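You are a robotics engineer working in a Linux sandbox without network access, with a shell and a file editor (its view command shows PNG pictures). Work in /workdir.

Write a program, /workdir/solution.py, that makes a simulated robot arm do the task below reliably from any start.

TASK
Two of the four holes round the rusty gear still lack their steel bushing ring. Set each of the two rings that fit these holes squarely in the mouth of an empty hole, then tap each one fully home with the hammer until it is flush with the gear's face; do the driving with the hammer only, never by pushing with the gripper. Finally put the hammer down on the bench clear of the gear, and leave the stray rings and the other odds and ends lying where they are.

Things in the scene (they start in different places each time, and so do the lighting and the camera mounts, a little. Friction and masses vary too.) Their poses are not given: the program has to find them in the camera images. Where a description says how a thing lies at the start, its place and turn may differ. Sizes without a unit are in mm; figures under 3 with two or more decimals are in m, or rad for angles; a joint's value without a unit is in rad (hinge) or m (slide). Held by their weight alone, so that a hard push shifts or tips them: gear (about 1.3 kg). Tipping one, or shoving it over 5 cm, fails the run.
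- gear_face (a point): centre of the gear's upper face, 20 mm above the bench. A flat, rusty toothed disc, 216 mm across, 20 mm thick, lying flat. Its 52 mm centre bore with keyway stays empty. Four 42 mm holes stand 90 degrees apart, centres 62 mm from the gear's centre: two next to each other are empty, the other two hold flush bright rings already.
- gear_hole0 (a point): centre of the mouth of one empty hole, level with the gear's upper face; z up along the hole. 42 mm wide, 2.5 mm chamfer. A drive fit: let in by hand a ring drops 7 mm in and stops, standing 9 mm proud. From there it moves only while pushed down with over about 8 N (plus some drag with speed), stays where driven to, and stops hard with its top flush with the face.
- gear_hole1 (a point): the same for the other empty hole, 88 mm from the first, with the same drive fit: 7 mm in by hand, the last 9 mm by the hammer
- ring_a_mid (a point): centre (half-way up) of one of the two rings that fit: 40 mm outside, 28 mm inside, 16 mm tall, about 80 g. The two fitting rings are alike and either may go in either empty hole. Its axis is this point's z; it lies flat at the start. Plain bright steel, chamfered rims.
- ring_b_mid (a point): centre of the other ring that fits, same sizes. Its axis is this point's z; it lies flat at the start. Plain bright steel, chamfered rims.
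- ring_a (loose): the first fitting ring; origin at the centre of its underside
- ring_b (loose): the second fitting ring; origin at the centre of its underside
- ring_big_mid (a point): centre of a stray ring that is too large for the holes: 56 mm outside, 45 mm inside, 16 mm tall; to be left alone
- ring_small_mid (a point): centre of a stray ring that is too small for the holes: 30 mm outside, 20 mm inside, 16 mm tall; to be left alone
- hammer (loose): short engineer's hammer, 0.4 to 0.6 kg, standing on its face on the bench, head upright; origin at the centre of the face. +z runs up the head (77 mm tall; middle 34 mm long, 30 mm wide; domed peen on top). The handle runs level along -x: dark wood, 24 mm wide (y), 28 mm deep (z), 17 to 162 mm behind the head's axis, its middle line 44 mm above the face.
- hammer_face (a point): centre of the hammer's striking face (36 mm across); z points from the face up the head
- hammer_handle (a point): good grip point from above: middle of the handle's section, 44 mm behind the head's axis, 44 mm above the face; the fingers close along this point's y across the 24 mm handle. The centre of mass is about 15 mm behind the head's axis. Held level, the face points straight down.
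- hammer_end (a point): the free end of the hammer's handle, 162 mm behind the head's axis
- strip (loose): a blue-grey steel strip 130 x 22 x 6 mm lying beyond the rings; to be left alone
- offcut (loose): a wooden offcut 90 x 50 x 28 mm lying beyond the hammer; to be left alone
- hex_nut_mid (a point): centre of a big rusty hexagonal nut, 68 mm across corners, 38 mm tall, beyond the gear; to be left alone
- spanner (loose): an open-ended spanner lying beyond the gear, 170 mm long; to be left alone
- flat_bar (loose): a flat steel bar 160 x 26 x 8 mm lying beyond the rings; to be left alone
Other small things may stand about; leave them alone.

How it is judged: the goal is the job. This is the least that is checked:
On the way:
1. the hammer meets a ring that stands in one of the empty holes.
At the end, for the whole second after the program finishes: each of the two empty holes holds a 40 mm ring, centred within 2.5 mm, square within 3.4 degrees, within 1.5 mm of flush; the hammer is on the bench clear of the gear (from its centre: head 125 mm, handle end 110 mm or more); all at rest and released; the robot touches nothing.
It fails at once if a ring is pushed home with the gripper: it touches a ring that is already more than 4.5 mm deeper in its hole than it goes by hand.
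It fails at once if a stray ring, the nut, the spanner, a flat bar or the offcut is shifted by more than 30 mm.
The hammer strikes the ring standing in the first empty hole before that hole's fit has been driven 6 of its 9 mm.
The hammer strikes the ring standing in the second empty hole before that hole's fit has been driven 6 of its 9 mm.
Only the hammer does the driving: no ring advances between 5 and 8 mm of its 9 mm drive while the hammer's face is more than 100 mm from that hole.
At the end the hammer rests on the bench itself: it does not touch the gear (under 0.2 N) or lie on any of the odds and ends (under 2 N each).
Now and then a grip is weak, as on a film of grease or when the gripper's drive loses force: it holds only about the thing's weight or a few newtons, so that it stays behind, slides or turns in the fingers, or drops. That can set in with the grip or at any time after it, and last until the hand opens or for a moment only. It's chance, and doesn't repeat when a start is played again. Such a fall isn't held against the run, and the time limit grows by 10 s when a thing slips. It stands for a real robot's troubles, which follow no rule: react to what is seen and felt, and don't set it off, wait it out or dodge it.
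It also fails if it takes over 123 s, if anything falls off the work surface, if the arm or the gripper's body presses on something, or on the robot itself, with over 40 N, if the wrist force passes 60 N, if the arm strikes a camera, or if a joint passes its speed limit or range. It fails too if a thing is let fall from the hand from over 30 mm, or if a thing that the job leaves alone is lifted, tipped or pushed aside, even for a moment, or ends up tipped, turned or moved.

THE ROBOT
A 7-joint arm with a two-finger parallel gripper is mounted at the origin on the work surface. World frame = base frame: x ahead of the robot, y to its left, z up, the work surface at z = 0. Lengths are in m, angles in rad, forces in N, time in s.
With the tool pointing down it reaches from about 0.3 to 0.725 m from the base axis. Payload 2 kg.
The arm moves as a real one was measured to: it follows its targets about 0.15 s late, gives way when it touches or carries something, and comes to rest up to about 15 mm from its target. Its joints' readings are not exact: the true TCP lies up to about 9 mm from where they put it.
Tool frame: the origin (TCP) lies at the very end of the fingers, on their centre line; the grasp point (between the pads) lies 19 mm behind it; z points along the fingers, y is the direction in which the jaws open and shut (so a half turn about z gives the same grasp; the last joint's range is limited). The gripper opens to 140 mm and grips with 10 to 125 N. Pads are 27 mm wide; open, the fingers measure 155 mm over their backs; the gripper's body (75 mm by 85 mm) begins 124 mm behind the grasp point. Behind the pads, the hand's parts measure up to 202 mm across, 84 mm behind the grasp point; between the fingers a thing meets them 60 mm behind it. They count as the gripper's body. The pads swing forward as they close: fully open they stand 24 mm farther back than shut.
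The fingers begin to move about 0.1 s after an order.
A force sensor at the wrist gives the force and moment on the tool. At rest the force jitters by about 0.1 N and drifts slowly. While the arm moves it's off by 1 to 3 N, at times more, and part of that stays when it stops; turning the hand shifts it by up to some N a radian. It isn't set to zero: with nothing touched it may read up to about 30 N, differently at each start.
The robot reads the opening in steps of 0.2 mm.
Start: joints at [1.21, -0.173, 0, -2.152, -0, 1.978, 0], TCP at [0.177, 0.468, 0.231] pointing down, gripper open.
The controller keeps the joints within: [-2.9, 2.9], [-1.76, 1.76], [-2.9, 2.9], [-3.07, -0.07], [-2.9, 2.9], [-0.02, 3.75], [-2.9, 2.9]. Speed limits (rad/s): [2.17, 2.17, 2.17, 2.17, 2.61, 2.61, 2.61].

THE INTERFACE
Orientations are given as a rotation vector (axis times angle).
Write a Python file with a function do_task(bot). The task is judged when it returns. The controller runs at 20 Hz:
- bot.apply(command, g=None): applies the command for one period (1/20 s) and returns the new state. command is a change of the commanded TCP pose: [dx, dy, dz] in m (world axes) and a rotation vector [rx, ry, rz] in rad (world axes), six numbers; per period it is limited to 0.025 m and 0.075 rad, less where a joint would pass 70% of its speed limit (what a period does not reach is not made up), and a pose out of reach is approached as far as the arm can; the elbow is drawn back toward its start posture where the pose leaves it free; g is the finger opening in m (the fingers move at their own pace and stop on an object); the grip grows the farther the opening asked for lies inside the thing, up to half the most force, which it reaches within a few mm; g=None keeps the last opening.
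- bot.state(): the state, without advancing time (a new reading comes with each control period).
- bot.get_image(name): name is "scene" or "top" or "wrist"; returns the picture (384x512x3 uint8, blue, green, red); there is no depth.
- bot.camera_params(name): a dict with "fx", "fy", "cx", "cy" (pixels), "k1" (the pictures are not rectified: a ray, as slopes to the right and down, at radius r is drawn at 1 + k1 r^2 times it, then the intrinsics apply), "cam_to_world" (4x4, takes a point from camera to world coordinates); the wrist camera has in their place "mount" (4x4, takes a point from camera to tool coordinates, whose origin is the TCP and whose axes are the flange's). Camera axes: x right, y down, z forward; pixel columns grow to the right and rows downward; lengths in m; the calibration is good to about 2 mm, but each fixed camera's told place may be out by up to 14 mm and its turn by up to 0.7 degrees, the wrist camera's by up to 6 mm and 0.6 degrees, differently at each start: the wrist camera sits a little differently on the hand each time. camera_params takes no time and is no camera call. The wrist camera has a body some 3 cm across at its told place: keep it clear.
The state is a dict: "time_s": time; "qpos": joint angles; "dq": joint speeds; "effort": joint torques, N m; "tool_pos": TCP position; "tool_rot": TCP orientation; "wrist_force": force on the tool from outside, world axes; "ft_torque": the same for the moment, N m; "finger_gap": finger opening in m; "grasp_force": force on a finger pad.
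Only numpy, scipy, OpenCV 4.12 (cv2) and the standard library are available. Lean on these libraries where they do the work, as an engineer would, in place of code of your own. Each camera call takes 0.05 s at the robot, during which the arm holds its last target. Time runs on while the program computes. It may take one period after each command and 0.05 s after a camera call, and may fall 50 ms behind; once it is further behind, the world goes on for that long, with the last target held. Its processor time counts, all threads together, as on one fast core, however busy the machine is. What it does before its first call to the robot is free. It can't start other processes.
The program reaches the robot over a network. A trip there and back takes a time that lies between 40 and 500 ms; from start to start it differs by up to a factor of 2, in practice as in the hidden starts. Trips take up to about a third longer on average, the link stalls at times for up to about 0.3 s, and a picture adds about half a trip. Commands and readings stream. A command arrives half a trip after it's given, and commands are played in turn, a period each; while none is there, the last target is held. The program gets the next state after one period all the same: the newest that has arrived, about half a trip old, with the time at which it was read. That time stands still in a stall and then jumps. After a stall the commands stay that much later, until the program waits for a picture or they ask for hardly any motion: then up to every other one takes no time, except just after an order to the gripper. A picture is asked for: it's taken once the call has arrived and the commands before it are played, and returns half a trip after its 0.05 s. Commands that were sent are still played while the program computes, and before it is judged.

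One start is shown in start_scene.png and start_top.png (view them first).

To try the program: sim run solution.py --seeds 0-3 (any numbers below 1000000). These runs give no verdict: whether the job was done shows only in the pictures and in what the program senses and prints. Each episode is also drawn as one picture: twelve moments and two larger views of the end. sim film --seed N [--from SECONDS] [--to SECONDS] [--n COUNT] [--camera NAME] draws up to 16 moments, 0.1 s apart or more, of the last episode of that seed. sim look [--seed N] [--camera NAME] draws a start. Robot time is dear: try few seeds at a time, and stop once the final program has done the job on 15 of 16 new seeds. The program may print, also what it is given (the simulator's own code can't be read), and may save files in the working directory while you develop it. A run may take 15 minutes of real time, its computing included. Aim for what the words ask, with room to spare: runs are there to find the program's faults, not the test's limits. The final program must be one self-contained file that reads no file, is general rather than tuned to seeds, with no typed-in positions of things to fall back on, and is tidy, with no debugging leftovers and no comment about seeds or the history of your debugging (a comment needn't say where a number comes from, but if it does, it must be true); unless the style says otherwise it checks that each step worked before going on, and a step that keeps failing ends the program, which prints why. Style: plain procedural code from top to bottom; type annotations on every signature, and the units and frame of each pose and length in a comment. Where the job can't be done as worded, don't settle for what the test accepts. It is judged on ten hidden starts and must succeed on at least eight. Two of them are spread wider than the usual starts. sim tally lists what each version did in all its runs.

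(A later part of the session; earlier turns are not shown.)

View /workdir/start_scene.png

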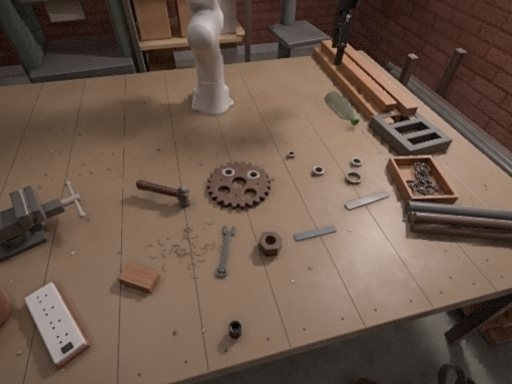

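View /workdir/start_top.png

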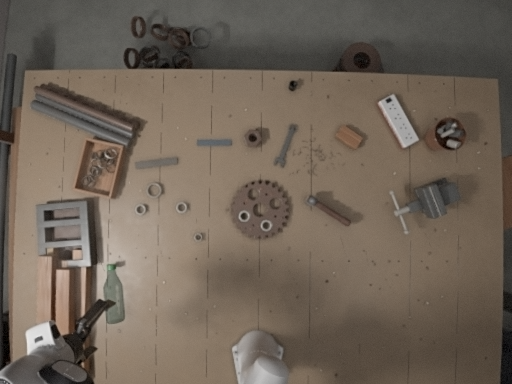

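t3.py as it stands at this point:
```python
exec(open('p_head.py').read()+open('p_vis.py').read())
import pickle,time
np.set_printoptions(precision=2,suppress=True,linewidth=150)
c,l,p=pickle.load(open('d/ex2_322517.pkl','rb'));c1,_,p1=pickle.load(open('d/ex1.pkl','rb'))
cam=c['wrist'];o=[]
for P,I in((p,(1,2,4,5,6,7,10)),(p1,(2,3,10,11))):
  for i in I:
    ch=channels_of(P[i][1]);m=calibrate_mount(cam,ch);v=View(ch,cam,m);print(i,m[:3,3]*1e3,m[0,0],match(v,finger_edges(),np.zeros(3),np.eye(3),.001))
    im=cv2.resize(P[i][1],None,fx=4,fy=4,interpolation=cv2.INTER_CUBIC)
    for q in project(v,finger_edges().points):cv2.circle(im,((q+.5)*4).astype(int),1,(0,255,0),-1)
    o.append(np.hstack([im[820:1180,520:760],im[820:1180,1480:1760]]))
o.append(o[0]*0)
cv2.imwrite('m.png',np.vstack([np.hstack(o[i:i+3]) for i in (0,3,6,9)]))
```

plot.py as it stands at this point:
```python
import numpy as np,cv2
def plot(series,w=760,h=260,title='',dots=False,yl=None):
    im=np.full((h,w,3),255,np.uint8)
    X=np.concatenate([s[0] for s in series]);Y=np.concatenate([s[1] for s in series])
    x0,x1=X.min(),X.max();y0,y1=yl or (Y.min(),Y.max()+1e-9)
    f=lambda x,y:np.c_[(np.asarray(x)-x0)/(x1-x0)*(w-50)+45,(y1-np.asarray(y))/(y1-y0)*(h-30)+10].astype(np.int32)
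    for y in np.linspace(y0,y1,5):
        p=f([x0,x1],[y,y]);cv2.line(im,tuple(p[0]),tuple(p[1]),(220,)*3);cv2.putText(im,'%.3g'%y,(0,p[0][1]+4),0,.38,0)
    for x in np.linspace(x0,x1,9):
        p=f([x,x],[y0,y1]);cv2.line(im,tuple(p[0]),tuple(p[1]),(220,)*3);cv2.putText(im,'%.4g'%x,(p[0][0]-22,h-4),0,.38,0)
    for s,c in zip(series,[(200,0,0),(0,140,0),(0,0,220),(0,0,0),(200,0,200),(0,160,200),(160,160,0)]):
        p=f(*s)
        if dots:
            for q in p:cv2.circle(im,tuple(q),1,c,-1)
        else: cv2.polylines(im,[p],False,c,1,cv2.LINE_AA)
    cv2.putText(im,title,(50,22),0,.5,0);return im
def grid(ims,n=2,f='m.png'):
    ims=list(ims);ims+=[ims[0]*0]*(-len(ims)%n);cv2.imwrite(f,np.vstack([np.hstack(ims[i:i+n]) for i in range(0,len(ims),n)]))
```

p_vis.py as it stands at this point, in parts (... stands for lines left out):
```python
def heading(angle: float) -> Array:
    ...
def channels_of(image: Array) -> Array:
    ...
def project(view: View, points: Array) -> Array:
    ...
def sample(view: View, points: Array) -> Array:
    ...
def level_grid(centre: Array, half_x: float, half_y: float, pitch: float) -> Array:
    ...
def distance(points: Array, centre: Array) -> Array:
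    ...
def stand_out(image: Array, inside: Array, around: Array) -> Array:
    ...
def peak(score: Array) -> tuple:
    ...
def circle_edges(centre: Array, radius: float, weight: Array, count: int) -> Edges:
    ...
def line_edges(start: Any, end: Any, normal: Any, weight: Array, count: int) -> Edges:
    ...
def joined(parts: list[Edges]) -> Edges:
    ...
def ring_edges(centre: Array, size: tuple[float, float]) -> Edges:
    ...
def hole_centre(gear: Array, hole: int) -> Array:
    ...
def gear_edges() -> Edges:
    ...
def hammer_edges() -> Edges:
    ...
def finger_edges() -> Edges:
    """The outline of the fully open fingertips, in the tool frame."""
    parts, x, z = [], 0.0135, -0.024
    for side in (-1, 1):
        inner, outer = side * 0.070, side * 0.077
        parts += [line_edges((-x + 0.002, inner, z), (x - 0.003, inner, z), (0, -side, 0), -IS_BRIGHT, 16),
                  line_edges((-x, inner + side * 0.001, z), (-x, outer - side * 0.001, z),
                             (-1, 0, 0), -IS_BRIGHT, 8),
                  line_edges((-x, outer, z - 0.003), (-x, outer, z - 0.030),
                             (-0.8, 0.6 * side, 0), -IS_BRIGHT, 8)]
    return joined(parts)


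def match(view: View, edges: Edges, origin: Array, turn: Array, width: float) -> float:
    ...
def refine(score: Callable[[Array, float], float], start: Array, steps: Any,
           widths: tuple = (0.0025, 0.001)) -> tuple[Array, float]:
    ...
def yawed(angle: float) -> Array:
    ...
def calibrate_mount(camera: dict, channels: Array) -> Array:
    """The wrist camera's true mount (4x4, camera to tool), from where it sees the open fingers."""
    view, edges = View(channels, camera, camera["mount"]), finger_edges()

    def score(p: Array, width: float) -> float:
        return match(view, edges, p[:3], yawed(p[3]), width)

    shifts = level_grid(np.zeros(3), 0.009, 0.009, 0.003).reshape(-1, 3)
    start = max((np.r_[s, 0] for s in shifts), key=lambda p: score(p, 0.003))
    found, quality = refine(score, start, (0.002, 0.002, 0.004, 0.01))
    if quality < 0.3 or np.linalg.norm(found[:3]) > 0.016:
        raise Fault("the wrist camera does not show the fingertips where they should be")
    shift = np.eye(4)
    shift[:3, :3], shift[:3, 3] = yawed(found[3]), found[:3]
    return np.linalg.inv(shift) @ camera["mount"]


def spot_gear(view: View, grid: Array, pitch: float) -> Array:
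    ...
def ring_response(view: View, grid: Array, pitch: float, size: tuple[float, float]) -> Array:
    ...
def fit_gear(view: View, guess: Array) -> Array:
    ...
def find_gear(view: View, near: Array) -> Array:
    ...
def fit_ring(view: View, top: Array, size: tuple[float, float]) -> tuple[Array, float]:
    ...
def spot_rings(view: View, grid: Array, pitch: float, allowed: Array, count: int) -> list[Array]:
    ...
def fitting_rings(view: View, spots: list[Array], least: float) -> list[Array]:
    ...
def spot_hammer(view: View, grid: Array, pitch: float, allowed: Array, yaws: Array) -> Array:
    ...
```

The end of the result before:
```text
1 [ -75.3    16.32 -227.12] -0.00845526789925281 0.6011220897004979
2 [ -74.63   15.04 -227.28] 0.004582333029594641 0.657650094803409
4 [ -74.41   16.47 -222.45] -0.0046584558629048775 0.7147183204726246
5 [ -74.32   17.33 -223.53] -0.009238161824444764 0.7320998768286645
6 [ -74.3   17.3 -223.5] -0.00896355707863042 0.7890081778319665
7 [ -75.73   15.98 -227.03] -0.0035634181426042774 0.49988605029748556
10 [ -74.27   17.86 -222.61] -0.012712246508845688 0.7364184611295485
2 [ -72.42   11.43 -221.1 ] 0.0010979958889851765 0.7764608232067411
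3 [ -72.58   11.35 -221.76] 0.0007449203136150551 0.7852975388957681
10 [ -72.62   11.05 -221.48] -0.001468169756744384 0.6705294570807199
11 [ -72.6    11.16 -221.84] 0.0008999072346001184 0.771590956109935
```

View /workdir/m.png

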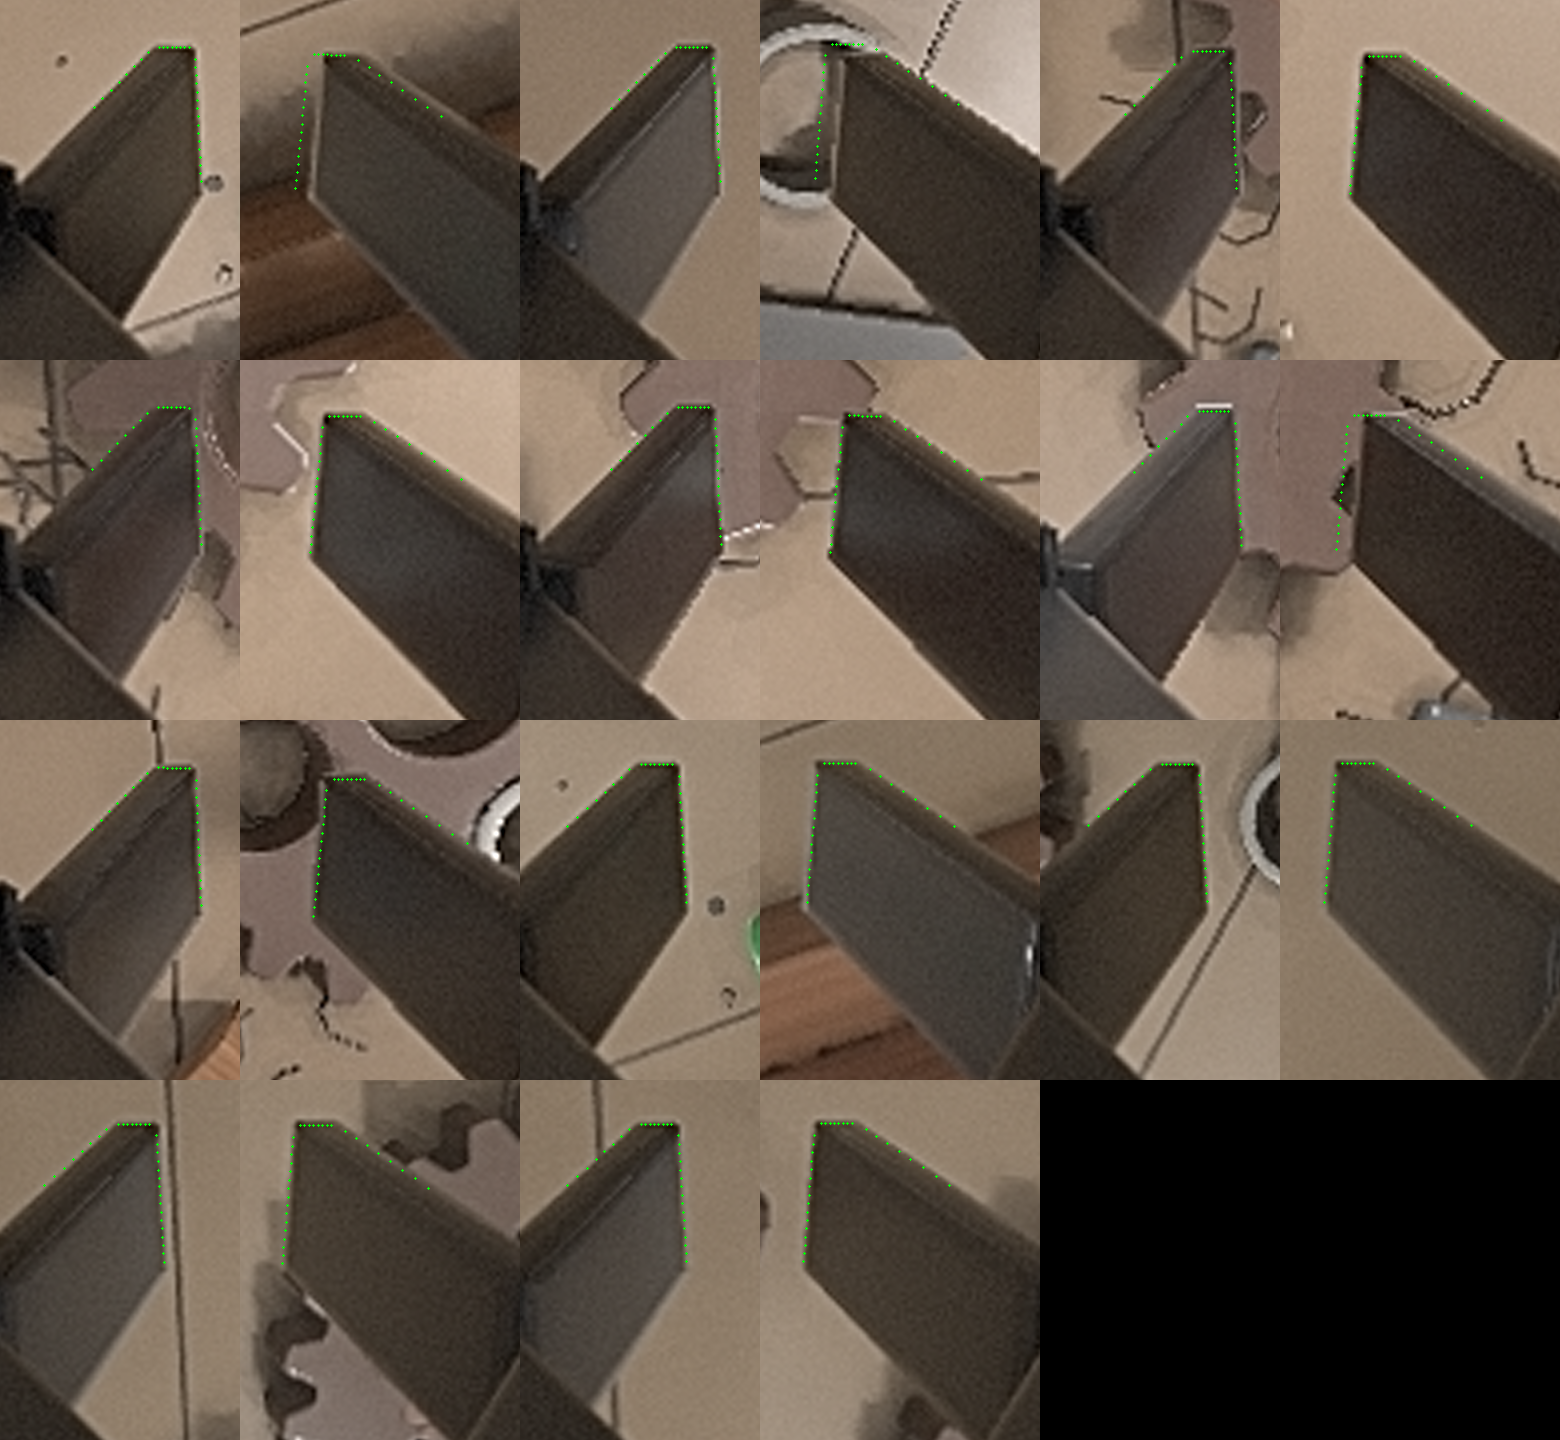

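```bash
cd /workdir; python - <<'E'
s=open('p_vis.py').read()
s=s.replace('''                             (-0.8, 0.6 * side, 0), -IS_BRIGHT, 8)]''','''                             (-0.8, 0.6 * side, 0), -IS_BRIGHT, 8),
                  line_edges((0.0125, inner, z - 0.002), (0.0125, inner, z - 0.020),
                             (0.7, -0.7 * side, 0), -IS_BRIGHT, 8)]''')
s=s.replace('''    start = max((np.r_[s, 0] for s in shifts), key=lambda p: score(p, 0.003))
    found, quality = refine(score, start, (0.002, 0.002, 0.004, 0.01))
''','''    start = max((np.r_[s, 0] for s in shifts), key=lambda p: score(p, 0.003))
    fits = [refine(score, start + [0, 0, depth, 0], (0.002, 0.002, 0.004, 0.01), (0.002, 0.001, 0.001))
            for depth in (-0.005, 0, 0.005)]
    found, quality = max(fits, key=lambda fit: fit[1])
''')
open('p_vis.py','w').write(s)
E
python t3.py
cat > p_mot.py <<'E'


# ---------------------------------------------------------------- motion

def hand_rotation(pose: Array) -> Rotation:
    """Tool orientation (world) of a hand pose."""
    return Rotation.from_euler("ZYX", [pose[3], pose[4], np.pi + pose[5]])


def jacobians(joints: Array) -> tuple[Array, Array]:
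    """6x7 Jacobians (world) of the flange and of the TCP at joint angles (rad)."""
    frame, frames = np.eye(4), []
    for (a, d, alpha), angle in zip(LINKS, joints):
        c, s, ca, sa = np.cos(angle), np.sin(angle), np.cos(alpha), np.sin(alpha)
        frame = frame @ np.array([[c, -s, 0, a], [s * ca, c * ca, -sa, -d * sa],
                                  [s * sa, c * sa, ca, d * ca], [0, 0, 0, 1]])
        frames.append(frame)
    axes, origins = np.array(frames)[:, :3, 2], np.array(frames)[:, :3, 3]
    flange, tcp = (np.hstack([np.cross(axes, origins[-1] + out * axes[-1] - origins), axes]).T
                   for out in (0, TCP_FROM_FLANGE))
    return flange, tcp


def pose_error(rig: Rig) -> Array:
    """Wanted less measured TCP pose (m and rotation vector in rad, world)."""
    state = rig.bot.state()
    turn = hand_rotation(rig.pose) * Rotation.from_rotvec(state["tool_rot"]).inv()
    return np.r_[rig.pose[:3] - state["tool_pos"], turn.as_rotvec()]


def step(rig: Rig, pose: Array, correct: Any = 0.0) -> dict:
    """Ask for a hand pose for one period, leading the target by what friction and load will cost.

    correct picks the axes whose measured error is fed back; as the readings come late, these
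    must be axes along which the wanted pose has stood still for rig.lag periods.
    """
    joints = np.array(rig.bot.state()["qpos"])
    flange, tcp = jacobians(joints)
    inverse, rotation = np.linalg.pinv(tcp), hand_rotation(pose)
    error = np.clip(pose_error(rig), -0.02, 0.02) * correct
    travel = np.r_[pose[:3] - rig.pose[:3], (rotation * hand_rotation(rig.pose).inv()).as_rotvec()]
    elbow_return = -0.04 * joints[2] * (np.eye(7) - inverse @ tcp)[:, 2]
    rig.slip = np.clip(rig.slip + (inverse @ (travel + 0.15 * error) + elbow_return) / 0.0015, -1, 1)
    rig.trim = rig.trim * np.exp(-np.linalg.norm(travel[:2]) / 0.15)
    rig.trim = np.clip(rig.trim + PERIOD * error * np.repeat([0.8, 0.4], 3), -0.015, 0.015)
    lift = np.array([0, 0, rig.weight])
    carried = np.r_[lift, np.cross(rotation.apply([rig.weight_arm, 0, 0]), lift)]
    torque = JOINT_LOAD + 0.85 * JOINT_FRICTION * rig.slip + tcp.T @ carried
    lead = rig.trim + tcp @ np.linalg.solve(flange.T @ FLANGE_SPRING @ flange + JOINT_SPRING, torque)
    command = np.r_[pose[:3] + lead[:3] - rig.sent_pos,
                    (Rotation.from_rotvec(lead[3:]) * rotation * rig.sent_rot.inv()).as_rotvec()]
    command /= max(1, np.linalg.norm(command[:3]) / 0.024, np.linalg.norm(command[3:]) / 0.072,
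                   np.abs(inverse @ command / JOINT_STEP).max())
    rig.pose, rig.sent_pos = np.array(pose), rig.sent_pos + command[:3]
    rig.sent_rot = Rotation.from_rotvec(command[3:]) * rig.sent_rot
    return rig.bot.apply(command, rig.opening)


def hold(rig: Rig, periods: int, correct: Any = 0.0) -> list[dict]:
    """Keep the wanted pose; returns the states that came in."""
    return [step(rig, rig.pose, correct) for _ in range(periods)]


def glide(rig: Rig, goal: Array, periods: int, correct: Any = 0.0) -> list[dict]:
    """Go straight to a hand pose, easing in and out; returns the states that came in."""
    start = rig.pose
    return [step(rig, start + (goal - start) * u * u * (3 - 2 * u), correct)
            for u in np.linspace(0, 1, periods + 1)[1:]]


def move(rig: Rig, position: Array, yaw: Optional[float] = None, speed: float = 0.25) -> None:
    """Take the TCP to a position (m, world) and yaw (rad) at a mean speed (m/s)."""
    goal = np.r_[position, rig.pose[3] if yaw is None else yaw, rig.pose[4:]]
    time = max(np.linalg.norm(goal[:3] - rig.pose[:3]) / speed, abs(goal[3] - rig.pose[3]) / 0.85)
    glide(rig, goal, int(time / PERIOD) + 7)


def move_z(rig: Rig, height: float, speed: float = 0.15) -> None:
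    """Take the TCP straight up or down to a height (m, world) at a mean speed (m/s)."""
    move(rig, np.r_[rig.pose[:2], height], speed=speed)


def settle(rig: Rig, tolerance: float, axes: Array = ALL_AXES, periods: int = 40) -> None:
    """Wait for the arm, then trim its error along the given axes to under a tolerance (m)."""
    hold(rig, rig.lag)
    good = 0
    for _ in range(periods):
        good = good + 1 if np.linalg.norm((pose_error(rig) * axes)[:3]) < tolerance else 0
        if good == 3:
            return
        step(rig, rig.pose, axes)


def wrench(states: list[dict]) -> Array:
    """Mean force and moment (N, N m, world) in some states."""
    return np.mean([np.r_[s["wrist_force"], s["ft_torque"]] for s in states], axis=0)


def touch_down(rig: Rig, lowest: float, force: float) -> Optional[float]:
    """Sink slowly from rest until pushed back by a force (N); the TCP's height then (m, world).

    None if nothing was met down to the lowest height (m, world).
    """
    free, pushed, waited = wrench(hold(rig, 3, LEVEL_AXES))[2], 0, 0
    while waited < rig.lag:
        pose = rig.pose.copy()
        pose[2] = max(pose[2] - 0.018 * PERIOD, lowest)
        waited += pose[2] == lowest
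        state = step(rig, pose, LEVEL_AXES)
        pushed = pushed + 1 if state["wrist_force"][2] - free > force else 0
        if pushed == 2:
            return state["tool_pos"][2]
    return None


def set_fingers(rig: Rig, opening: float) -> float:
    """Order a finger opening (m) and wait for the fingers to stop; returns their gap (m)."""
    rig.opening = opening
    gaps = [s["finger_gap"] for s in hold(rig, rig.lag + 2)]
    while np.ptp(gaps[-3:]) > 0.0005 and len(gaps) < 50:
        gaps.append(step(rig, rig.pose)["finger_gap"])
    return gaps[-1]


def tip_setback(opening: float) -> float:
    """How far (m) the fingertips stand behind the TCP at an opening (m)."""
    return 0.0999 - np.sqrt(0.01 - (opening / 2 - 0.005) ** 2)


def azimuth(position: Array) -> float:
    """Bearing (rad) of a position (m, world) from the base axis."""
    return float(np.arctan2(position[1], position[0]))


def within_reach(position: Array) -> Array:
    """The position (m, world), drawn in or out as far as the arm needs."""
    radius = np.hypot(*position[:2])
    return np.r_[position[:2] * np.clip(radius, 0.31, REACH) / radius, position[2]]


def tool_frame(state: dict) -> Array:
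    """4x4, tool to world."""
    frame = np.eye(4)
    frame[:3, :3], frame[:3, 3] = Rotation.from_rotvec(state["tool_rot"]).as_matrix(), state["tool_pos"]
    return frame


def hand_view(rig: Rig) -> View:
    """A wrist picture, for looking at things in the tool frame."""
    return View(channels_of(rig.bot.get_image("wrist")), rig.wrist, rig.wrist["mount"])


def in_world(rig: Rig, view: View) -> View:
    """The wrist picture just taken at rest, for looking at things in the world."""
    return View(view.channels, view.camera, tool_frame(rig.bot.state()) @ rig.wrist["mount"])


def look_from(rig: Rig, position: Array, yaw: float) -> View:
    """A wrist picture (world) with the hand open and the TCP at position (m, world), yaw (rad)."""
    rig.opening = OPEN
    move(rig, within_reach(position), yaw)
    hold(rig, 9)
    return in_world(rig, hand_view(rig))


def top_view(rig: Rig) -> View:
    """A picture (world) from the overhead camera."""
    camera = rig.bot.camera_params("top")
    return View(channels_of(rig.bot.get_image("top")), camera, np.array(camera["cam_to_world"]))
E
cat > p_task.py <<'E'


# ---------------------------------------------------------------- rings

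def free_yaw(view: View, top: Array, gear: Array, preferred: float) -> float:
    """The yaw (rad) at which the fingers go round a ring (its top, m, world) with the most room."""
    grid = level_grid(top - [0, 0, 0.004], 0.07, 0.07, 0.002)
    seen = sample(view, grid)
    seen -= np.median(seen.reshape(-1, 3), axis=0)
    taken = ndimage.binary_opening((seen[..., RUST] > 0.05) | (seen[..., STEEL] > 0.11), np.ones((2, 2)))
    taken = (taken | (distance(grid, gear) < GEAR_RADIUS)) & (distance(grid, top) > 0.029)
    room = ndimage.distance_transform_edt(~taken) * 0.002 if taken.any() else np.ones(taken.shape)

    def merit(yaw: float) -> float:
        along, across = (np.abs((grid - top) @ heading(a)) for a in (yaw, yaw + np.pi / 2))
        under = room[(along < 0.014) & (across > RING_OPENING / 2) & (across < RING_OPENING / 2 + 0.009)]
        return min(under.min(), 0.016) - 0.02 * np.mean(under < 0.004) - 0.002 * abs(yaw - preferred)

    return max(azimuth(top) + np.radians(np.arange(-100, 101, 10)), key=merit)


def pick_ring(rig: Rig, top: Array, yaw: float) -> float:
    """Grip a ring (its top, m, world) by its upper part and lift it.

    Returns how far (m) its underside stands out beyond the TCP.
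    """
    rig.opening = RING_OPENING
    ground = top[2] - RING_HEIGHT
    move(rig, top + [0, 0, 0.015], yaw)
    settle(rig, 0.003, LEVEL_AXES)
    move_z(rig, ground + 0.007, 0.08)
    hold(rig, rig.lag // 2)
    touched = touch_down(rig, ground - 0.025, 3.5)
    if touched is None or touched > ground + 0.006:
        move_z(rig, top[2] + 0.04)
        raise Fault("the fingers did not come down to the ground beside the ring")
    ground = touched + tip_setback(RING_OPENING)
    move_z(rig, ground + 0.0075)
    settle(rig, 0.0008, np.array([0, 0, 1.0, 0, 0, 0]), 25)
    gap = set_fingers(rig, RING_GRIP)
    stand_off = rig.bot.state()["tool_pos"][2] - ground
    print("  ring", top, yaw, "ground", ground, "gap", gap, "standoff", stand_off, rig.bot.state()["grasp_force"])  #DBG
    rig.weight = 0.8
    move_z(rig, rig.bench + 0.05)
    return stand_off


def insert_ring(rig: Rig, mouth: Array, yaw: float, stand_off: float) -> None:
    """Lower the held ring into a hole's mouth (m, world) and let go just short of its seat."""
    move(rig, np.r_[mouth[:2], rig.pose[2]], yaw)
    move_z(rig, mouth[2] + stand_off + 0.007)
    hold(rig, 4)
    view = hand_view(rig)
    top, quality = fit_ring(view, np.array([0, 0, stand_off - RING_HEIGHT]), RING_SIZES[0])
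    print("  held", top, quality, rig.bot.state()["finger_gap"], pose_error(rig))  #DBG
    move(rig, np.r_[(mouth - hand_rotation(rig.pose).apply([top[0], 0, 0]))[:2], rig.pose[2]])
    settle(rig, 0.0008, LEVEL_AXES)
    free = wrench(hold(rig, 3, LEVEL_AXES))
    print("  over", pose_error(rig), rig.bot.state()["time_s"])  #DBG
    glide(rig, np.r_[rig.pose[:2], mouth[2] + stand_off - 0.0055, rig.pose[3:]], 14)
    states = hold(rig, rig.lag + 2)
    print("  in", pose_error(rig), wrench(states[-3:]) - free)  #DBG
    set_fingers(rig, 0.052)
    rig.weight = 0.0
    move_z(rig, mouth[2] + 0.03)


def look_at_gear(rig: Rig, gear: Array) -> tuple[View, Array]:
    """A wrist picture of the gear and its pose anew ([x, y, z of the face, yaw], m, rad, world)."""
    view = look_from(rig, gear[:3] + [0, 0, 0.04], azimuth(gear))
    return view, fit_gear(view, gear)


def ring_in_hole(view: View, mouth: Array) -> tuple[Array, float]:
    edges = ring_edges(np.zeros(3), RING_SIZES[0])
    fits = [refine(lambda p, w: match(view, edges, p, np.eye(3), w), mouth + [0, 0, z], (0.002, 0.002, 0.004), (0.003, 0.0015, 0.001)) for z in (0, 0.009)]
    top, quality = max(fits, key=lambda f: f[1])
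    return top - mouth, quality


def do_task(bot: Any) -> None:
    np.set_printoptions(precision=4, suppress=True, linewidth=160)  #DBG
    state = bot.state()
    rotation = Rotation.from_rotvec(state["tool_rot"])
    rig = Rig(bot, dict(bot.camera_params("wrist")), np.r_[state["tool_pos"], azimuth(rotation.apply([1, 0, 0])), 0, 0],
              np.array(state["tool_pos"]), rotation)
    first = hand_view(rig)
    t0 = bot.state()["time_s"]
    top = top_view(rig)
    trip = (bot.state()["time_s"] - t0 - 0.05) / 1.5
    rig.lag = int((np.clip(trip, 0.1, 0.5) + 0.3) / PERIOD)
    grid = level_grid(np.array([0.45, 0, 0.02]), 0.45, 0.75, 0.003)
    seen_gear = spot_gear(top, grid, 0.003)
    allowed = (distance(grid, seen_gear) > 0.12) & (np.abs(distance(grid, np.zeros(2)) - 0.52) < 0.25)
    spots = fitting_rings(top, spot_rings(top, grid, 0.003, allowed, 6), 0.15)
    grid = level_grid(np.array([0.45, 0, 0.045]), 0.45, 0.75, 0.005)
    allowed = (distance(grid, seen_gear) > 0.115) & (np.abs(distance(grid, np.zeros(2)) - 0.52) < 0.3)
    hammer = spot_hammer(top, grid, 0.005, allowed, np.radians(np.arange(0, 360, 12)))
    print("trip", trip, rig.lag, seen_gear, spots, hammer)
    view = look_from(rig, seen_gear + [0, 0, 0.05], azimuth(seen_gear))
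    rig.wrist["mount"] = calibrate_mount(rig.wrist, (first.channels + view.channels) / 2)
    gear = find_gear(in_world(rig, view), seen_gear)
    rig.bench = gear[2] - GEAR_HEIGHT
    shift = gear[:3] - seen_gear
    print("gear", gear, rig.wrist["mount"][:3, 3], bot.state()["time_s"])
    for hole in (0, 1):
        spot = spots[hole] + shift
        view = look_from(rig, np.r_[spot[:2], rig.bench + 0.09], azimuth(spot))
        grid = level_grid(np.r_[spot[:2], rig.bench + RING_HEIGHT], 0.06, 0.06, 0.002)
        ring = min(fitting_rings(view, spot_rings(view, grid, 0.002, 1, 2), 0.45), key=lambda r: distance(r, spot))
        stand_off = pick_ring(rig, ring, free_yaw(view, ring, gear, azimuth(ring)))
        insert_ring(rig, hole_centre(gear, hole), azimuth(gear), stand_off)
        view, gear = look_at_gear(rig, gear)
        print("gear", gear, [ring_in_hole(view, hole_centre(gear, h)) for h in range(4)], bot.state()["time_s"])
    hammer[:2] += shift[:2]
    middle = np.r_[hammer[:2], rig.bench + 0.13] - 0.05 * heading(hammer[2])
    turn = (hammer[2] - azimuth(middle) + np.pi) % (2 * np.pi) - np.pi
    side = 1 if abs(turn) < YAW_RANGE - 0.2 else -1
    yaw = azimuth(middle) + (turn if side == 1 else turn - np.sign(turn) * np.pi)
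    move_z(rig, middle[2])
    view = look_from(rig, middle, yaw)
    grid = level_grid(middle * [1, 1, 0] + [0, 0, rig.bench + 0.05], 0.16, 0.16, 0.003)
    hammer = spot_hammer(view, grid, 0.003, distance(grid, gear) > 0.115, hammer[2] + np.radians(np.arange(-15, 16, 5)))
    edges = hammer_edges()
    hammer, quality = refine(lambda p, w: match(view, edges, np.r_[p[:2], rig.bench], yawed(p[2]), w), hammer, (0.003, 0.003, 0.03), (0.004, 0.002))
    print("hammer", hammer, quality, side, bot.state()["time_s"])
    yaw += (hammer[2] - yaw + np.pi / 2) % np.pi - np.pi / 2
    ARM = 0.041
    grip = np.r_[hammer[:2], rig.bench + HANDLE_HEIGHT - GRASP_FROM_TCP] - ARM * heading(hammer[2])
    rig.opening = HAMMER_OPENING
    move(rig, grip + [0, 0, 0.06], yaw)
    move_z(rig, grip[2], 0.1)
    settle(rig, 0.0015)
    free = wrench(hold(rig, 3))
    gap = set_fingers(rig, HAMMER_GRIP)
    state = bot.state()
    face = np.linalg.inv(tool_frame(state)) @ np.r_[hammer[:2], rig.bench, 1]
    print("grip", gap, state["grasp_force"], face, pose_error(rig), wrench(hold(rig, 3)) - free, state["time_s"])
    hand_view(rig)
    rig.weight, rig.weight_arm = 5.0, side * (ARM - 0.015)
    move_z(rig, grip[2] + 0.045, 0.08)
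    print("lifted", wrench(hold(rig, rig.lag + 4)[-4:]) - free, pose_error(rig))
    hand_view(rig)
    face = np.array([face[0], 0, face[2]])
    yaw_h = azimuth(gear) + (0 if side == 1 else np.sign(yaw - azimuth(gear)) * 1.7)
    for hole in (0, 1):
        mouth = hole_centre(gear, hole)
        flush = mouth - hand_rotation(np.r_[0, 0, 0, yaw_h, 0, 0]).apply(face)
        move(rig, flush + [0, 0, RING_PROUD + 0.018], yaw_h, 0.18)
        settle(rig, 0.0015)
        hand_view(rig)
        free = wrench(hold(rig, 3))
        print("over", pose_error(rig), bot.state()["time_s"])
        level = flush[2] + RING_PROUD
        for _ in range(7):
            up = np.r_[rig.pose[:2], level + 0.018, rig.pose[3:]]
            states = glide(rig, np.r_[up[:2], level - 0.010, up[3:]], 5) + hold(rig, 3) + glide(rig, up, 7) + hold(rig, rig.lag - 4)
            low = min(states, key=lambda s: s["tool_pos"][2])
            level = min(level, low["tool_pos"][2])
            print("  tap", low["tool_pos"] - flush, max(s["wrist_force"][2] for s in states) - free[2], wrench(states[-2:]) - free)
        hand_view(rig)
        move_z(rig, flush[2] + RING_PROUD + 0.018)
    move(rig, np.r_[grip[:2], rig.pose[2]], yaw, 0.18)
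    move_z(rig, grip[2] + 0.008)
    hold(rig, rig.lag)
    print(touch_down(rig, grip[2] - 0.02, 3.0), grip[2])
    rig.weight = 0
    move_z(rig, bot.state()["tool_pos"][2])
    set_fingers(rig, HAMMER_OPENING)
    move_z(rig, 0.12)
    move(rig, np.r_[gear[:2], 0.12], azimuth(gear))
    view, gear = look_at_gear(rig, gear)
    print("gear", gear, [ring_in_hole(view, hole_centre(gear, h)) for h in range(4)], bot.state()["time_s"])
E
cat > p_rec.py <<'E'

_do = do_task
def do_task(bot):
    import pickle, traceback, zlib
    class B:
        def __init__(s): s.log=[]; s.pics=[]
        def state(s): return bot.state()
        def camera_params(s,n): return bot.camera_params(n)
        def apply(s,c,g=None):
            st=bot.apply(c,g); s.log.append((np.array(c),g,st)); return st
        def get_image(s,n):
            im=bot.get_image(n); s.pics.append((n,im,bot.state(),len(s.log))); return im
    b=B(); cams={n:bot.camera_params(n) for n in ('top','wrist','scene')}
    name='d/r_%05d.pkl'%(zlib.crc32(np.array(cams['top']['cam_to_world']).tobytes())%100000); print(name)
    try: _do(b)
    except Exception: print(traceback.format_exc())
    pickle.dump((cams,b.log,b.pics),open(name,'wb'))
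E
cat > mk.sh <<'E'
cat p_head.py p_vis.py p_mot.py p_task.py > all.py
cat all.py p_rec.py > dev.py
grep -v '#DBG' all.py > solution.py
E
sh mk.sh; sim run dev.py --seeds 2
```

```text
1 [ -73.32   17.03 -221.75] -0.0009351568174256243 0.6243631643259622
2 [ -73.68   17.38 -221.32] -0.009575359231025125 0.7257247823144738
4 [ -74.28   16.45 -222.21] -0.0037197760120659916 0.7245705788821504
5 [ -74.12   17.22 -223.  ] -0.008798063926763213 0.707602745991078
6 [ -74.17   17.24 -223.17] -0.00865972796157976 0.7951753737152432
7 [ -74.61   17.49 -222.39] -0.008739805030127707 0.6585007567279547
10 [ -74.01   17.56 -222.37] -0.01074925438567341 0.6960861729569008
2 [ -72.32   11.51 -220.93] 0.0005592813431902486 0.713109115855427
3 [ -72.4    11.27 -221.57] 0.0022098806352003272 0.7686404193621528
10 [ -72.05   10.79 -221.  ] 0.005120122084200035 0.5977581564922494
11 [ -72.33   10.92 -221.56] 0.002866752481079393 0.7434458834447673
seed 2: ran (87.03 s, 0.72 s of it while the program computed)
  peaks (forces smoothed over 0.04 s; joint_speed as a share of its limit): {'wrist_N': 53.2, 'joint_speed': 0.29}
  printed:
    d/r_97959.pkl
    trip 0.2833333333333334 11 [ 0.612 -0.078  0.02 ] [array([0.3657, 0.2829, 0.02  ]), array([0.6163, 0.2016, 0.02  ])] [ 0.662 -0.255  0.   ]
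    gear [ 0.6081 -0.0838  0.0217  3.7388] [-0.0741  0.0173 -0.2228] 5.2417
      ring [0.3648 0.2767 0.0177] 0.6489239046115447 ground 0.0025918132638356253 gap 0.034485 standoff 0.008085278002388029 61.714123995425325
      held [-0.0034  0.0002 -0.0079] 0.6244828974968047 0.034485 [ 0.0015  0.0003  0.0009  0.0012 -0.0019 -0.0032]
      over [-0.0003 -0.0006 -0.0003 -0.0018  0.003  -0.0016] 19.6833
      in [ 0.0019 -0.0017 -0.0003 -0.004  -0.0048  0.0001] [ 0.0126  1.0116  0.2347  0.3538  0.0414 -0.0079]
    gear [ 0.6089 -0.0831  0.0225  3.7398] [(array([0.0001, 0.0004, 0.0092]), np.float64(0.8707106438417074)), (array([ 0.0068, -0.0043, -0.0002]), np.float64(0.09360288098214756)), (array([-0.0032, -0.0009,  0.006 ]), np.float64(0.8976611569564804)), (array([-0.0003, -0.0007,  0.0029]), np.float64(0.93222376807602))] 23.825
      ring [0.6147 0.1929 0.0177] 0.3040283972547529 ground 0.003522739201866243 gap 0.034485 standoff 0.008169422482952177 61.620602720025204
      held [-0.0043  0.0001 -0.0078] 0.6233620753756146 0.034485 [ 0.0018  0.0014  0.0013  0.0067 -0.0031 -0.0048]
      over [ 0.     -0.0006 -0.0004 -0.0014  0.0027 -0.0019] 37.5583
      in [ 0.002   0.0002  0.0002 -0.0012 -0.0051 -0.0004] [-0.3659 -0.0086  0.1276 -0.0105  0.0889  0.0013]
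    gear [ 0.6093 -0.0831  0.0219  3.7405] [(array([-0.0001,  0.0004,  0.0095]), np.float64(0.8784686146580072)), (array([0.    , 0.0007, 0.0102]), np.float64(0.8332939539089442)), (array([-0.0034, -0.001 ,  0.0064]), np.float64(0.8900335563011348)), (array([-0.0003, -0.0006,  0.0026]), np.float64(0.9340742898346047))] 41.7083
    hammer [ 0.6536 -0.2638  0.0466] 0.811364788348256 1 44.475
    grip 0.021945000000000003 61.27830505371094 [0.0411 0.0004 0.0253 1.    ] [ 0.0001 -0.0003 -0.0002 -0.0031  0.0009  0.0004] [ 0.2928 -0.2352 -0.7425 -0.1286 -0.149  -0.0003] 49.225
    lifted [-0.1282  0.1062 -0.16    0.0038  0.0108  0.0081] [-0.0032  0.0005 -0.0072 -0.0003  0.0115 -0.0003]
    over [ 0.0003  0.0004 -0.0003  0.0003  0.0016 -0.0011] 56.3833
      tap [-0.0024  0.0002 -0.0064] 1.4803003779730197 [ 0.6532  0.2782  0.4134 -0.0084 -0.0286 -0.0007]
      tap [-0.0039  0.0005 -0.0236] 2.687191286849796 [ 0.8652  0.2033  1.0315  0.0015 -0.021  -0.0017]
      tap [-0.0044  0.0005 -0.0256] 147.98251659109658 [ 0.0826 -0.827  -0.8771 -0.0051 -0.0104 -0.002 ]
      tap [-0.0012 -0.0005 -0.0249] 17.148314228037506 [ 0.1699 -0.6369 -0.5521 -0.0032 -0.0098  0.0068]
      tap [-0.0015 -0.0005 -0.0249] 16.18131856253459 [ 0.1365  0.2047 -0.0067 -0.0072 -0.0226 -0.0022]
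      tap [-0.0015 -0.0005 -0.0249] 16.10497282430288 [-0.36    1.2217 -0.6802  0.0028 -0.0154 -0.0023]
      tap [-0.0014 -0.0006 -0.0249] 16.083371461065 [ 0.229  -0.8878 -0.3646  0.0045 -0.0096  0.0071]
    over [-0.0005  0.0002 -0.001   0.      0.0026  0.0006] 68.875
      tap [-0.0044  0.0013 -0.0059] 2.242699155777668 [ 0.2131 -0.2839  0.0252 -0.0073 -0.0352  0.0009]
      tap [-0.0053  0.0017 -0.0239] 4.055829823340003 [-0.7947 -0.305  -0.3138  0.0029 -0.0237  0.0073]
      tap [-0.0037  0.0014 -0.0244] 11.75691652589733 [ 0.4494 -0.5698  0.3529 -0.0045 -0.0162  0.0002]
      tap [-0.0049  0.0017 -0.0248] 145.65219460412067 [-0.4052 -0.1288 -0.1963 -0.0018 -0.0178  0.0024]
      tap [-0.0039  0.0015 -0.0244] 14.098181248405995 [ 0.0823  0.52   -1.0403 -0.0053 -0.0198 -0.0001]
      tap [-0.0038  0.0015 -0.0244] 13.500278764120083 [ 0.0634  0.583  -1.3746 -0.0016 -0.019   0.0054]
      tap [-0.0044  0.0016 -0.0246] 18.94993159824842 [-0.2957 -0.1055  0.3054 -0.014  -0.0226 -0.0018]
    0.05839746838829589 0.026659254025743487
    gear [ 0.6135 -0.0834  0.0221  3.78  ] [(array([-0.0012,  0.0009,  0.0108]), np.float64(0.8626208956787049)), (array([-0.0019,  0.0004,  0.0105]), np.float64(0.834882770762874)), (array([-0.0029, -0.0009,  0.0053]), np.float64(0.8913118005863404)), (array([-0.0002, -0.0005,  0.0021]), np.float64(0.9301882994367388))] 85.5333
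seed 2 drawn, picture: /workdir/pics/film_5_2.png
1 run
```

View /workdir/pics/film_5_2.png

```bash
cd /workdir; cat > show.py <<'E'
import sys,pickle,cv2,numpy as np
from plot import *
c,l,p=pickle.load(open(sys.argv[1],'rb'))
I=eval(sys.argv[2]) if len(sys.argv)>2 else range(len(p))
o=[]
for i in I:
    im=p[i][1].copy();cv2.putText(im,'%d t=%.1f'%(i,p[i][2]['time_s']),(5,20),0,.6,(0,255,255),2);o.append(im)
grid(o,3)
E
cat > tr.py <<'E'
import sys,pickle,cv2,numpy as np
from plot import *
c,l,p=pickle.load(open(sys.argv[1],'rb'));a,b=map(float,sys.argv[2:4])
S=[x[2] for x in l if a<=x[2]['time_s']<=b];g=lambda k:np.array([s[k] for s in S]);t=g('time_s')
F=g('wrist_force');T=g('ft_torque');P=g('tool_pos')*1e3;W=dict(w=1500,h=220)
grid([plot([(t,P[:,2])],title='z',**W),plot([(t,P[:,j]-P[-1,j]) for j in (0,1)],title='xy',**W),plot([(t,np.clip(F[:,j]-F[0,j],-40,60)) for j in range(3)],title='F',**W),plot([(t,np.clip(T[:,j]-T[0,j],-2,2)) for j in range(3)],title='T',**W),plot([(t,g('grasp_force')),(t,g('finger_gap')*1e3)],title='grip',**W)],1,'m2.png')
E
python show.py d/r_97959.pkl "[3,4,5,9,10,11,12,13,16]"; python tr.py d/r_97959.pkl 47 53
```

View /workdir/m.png

View /workdir/m2.png

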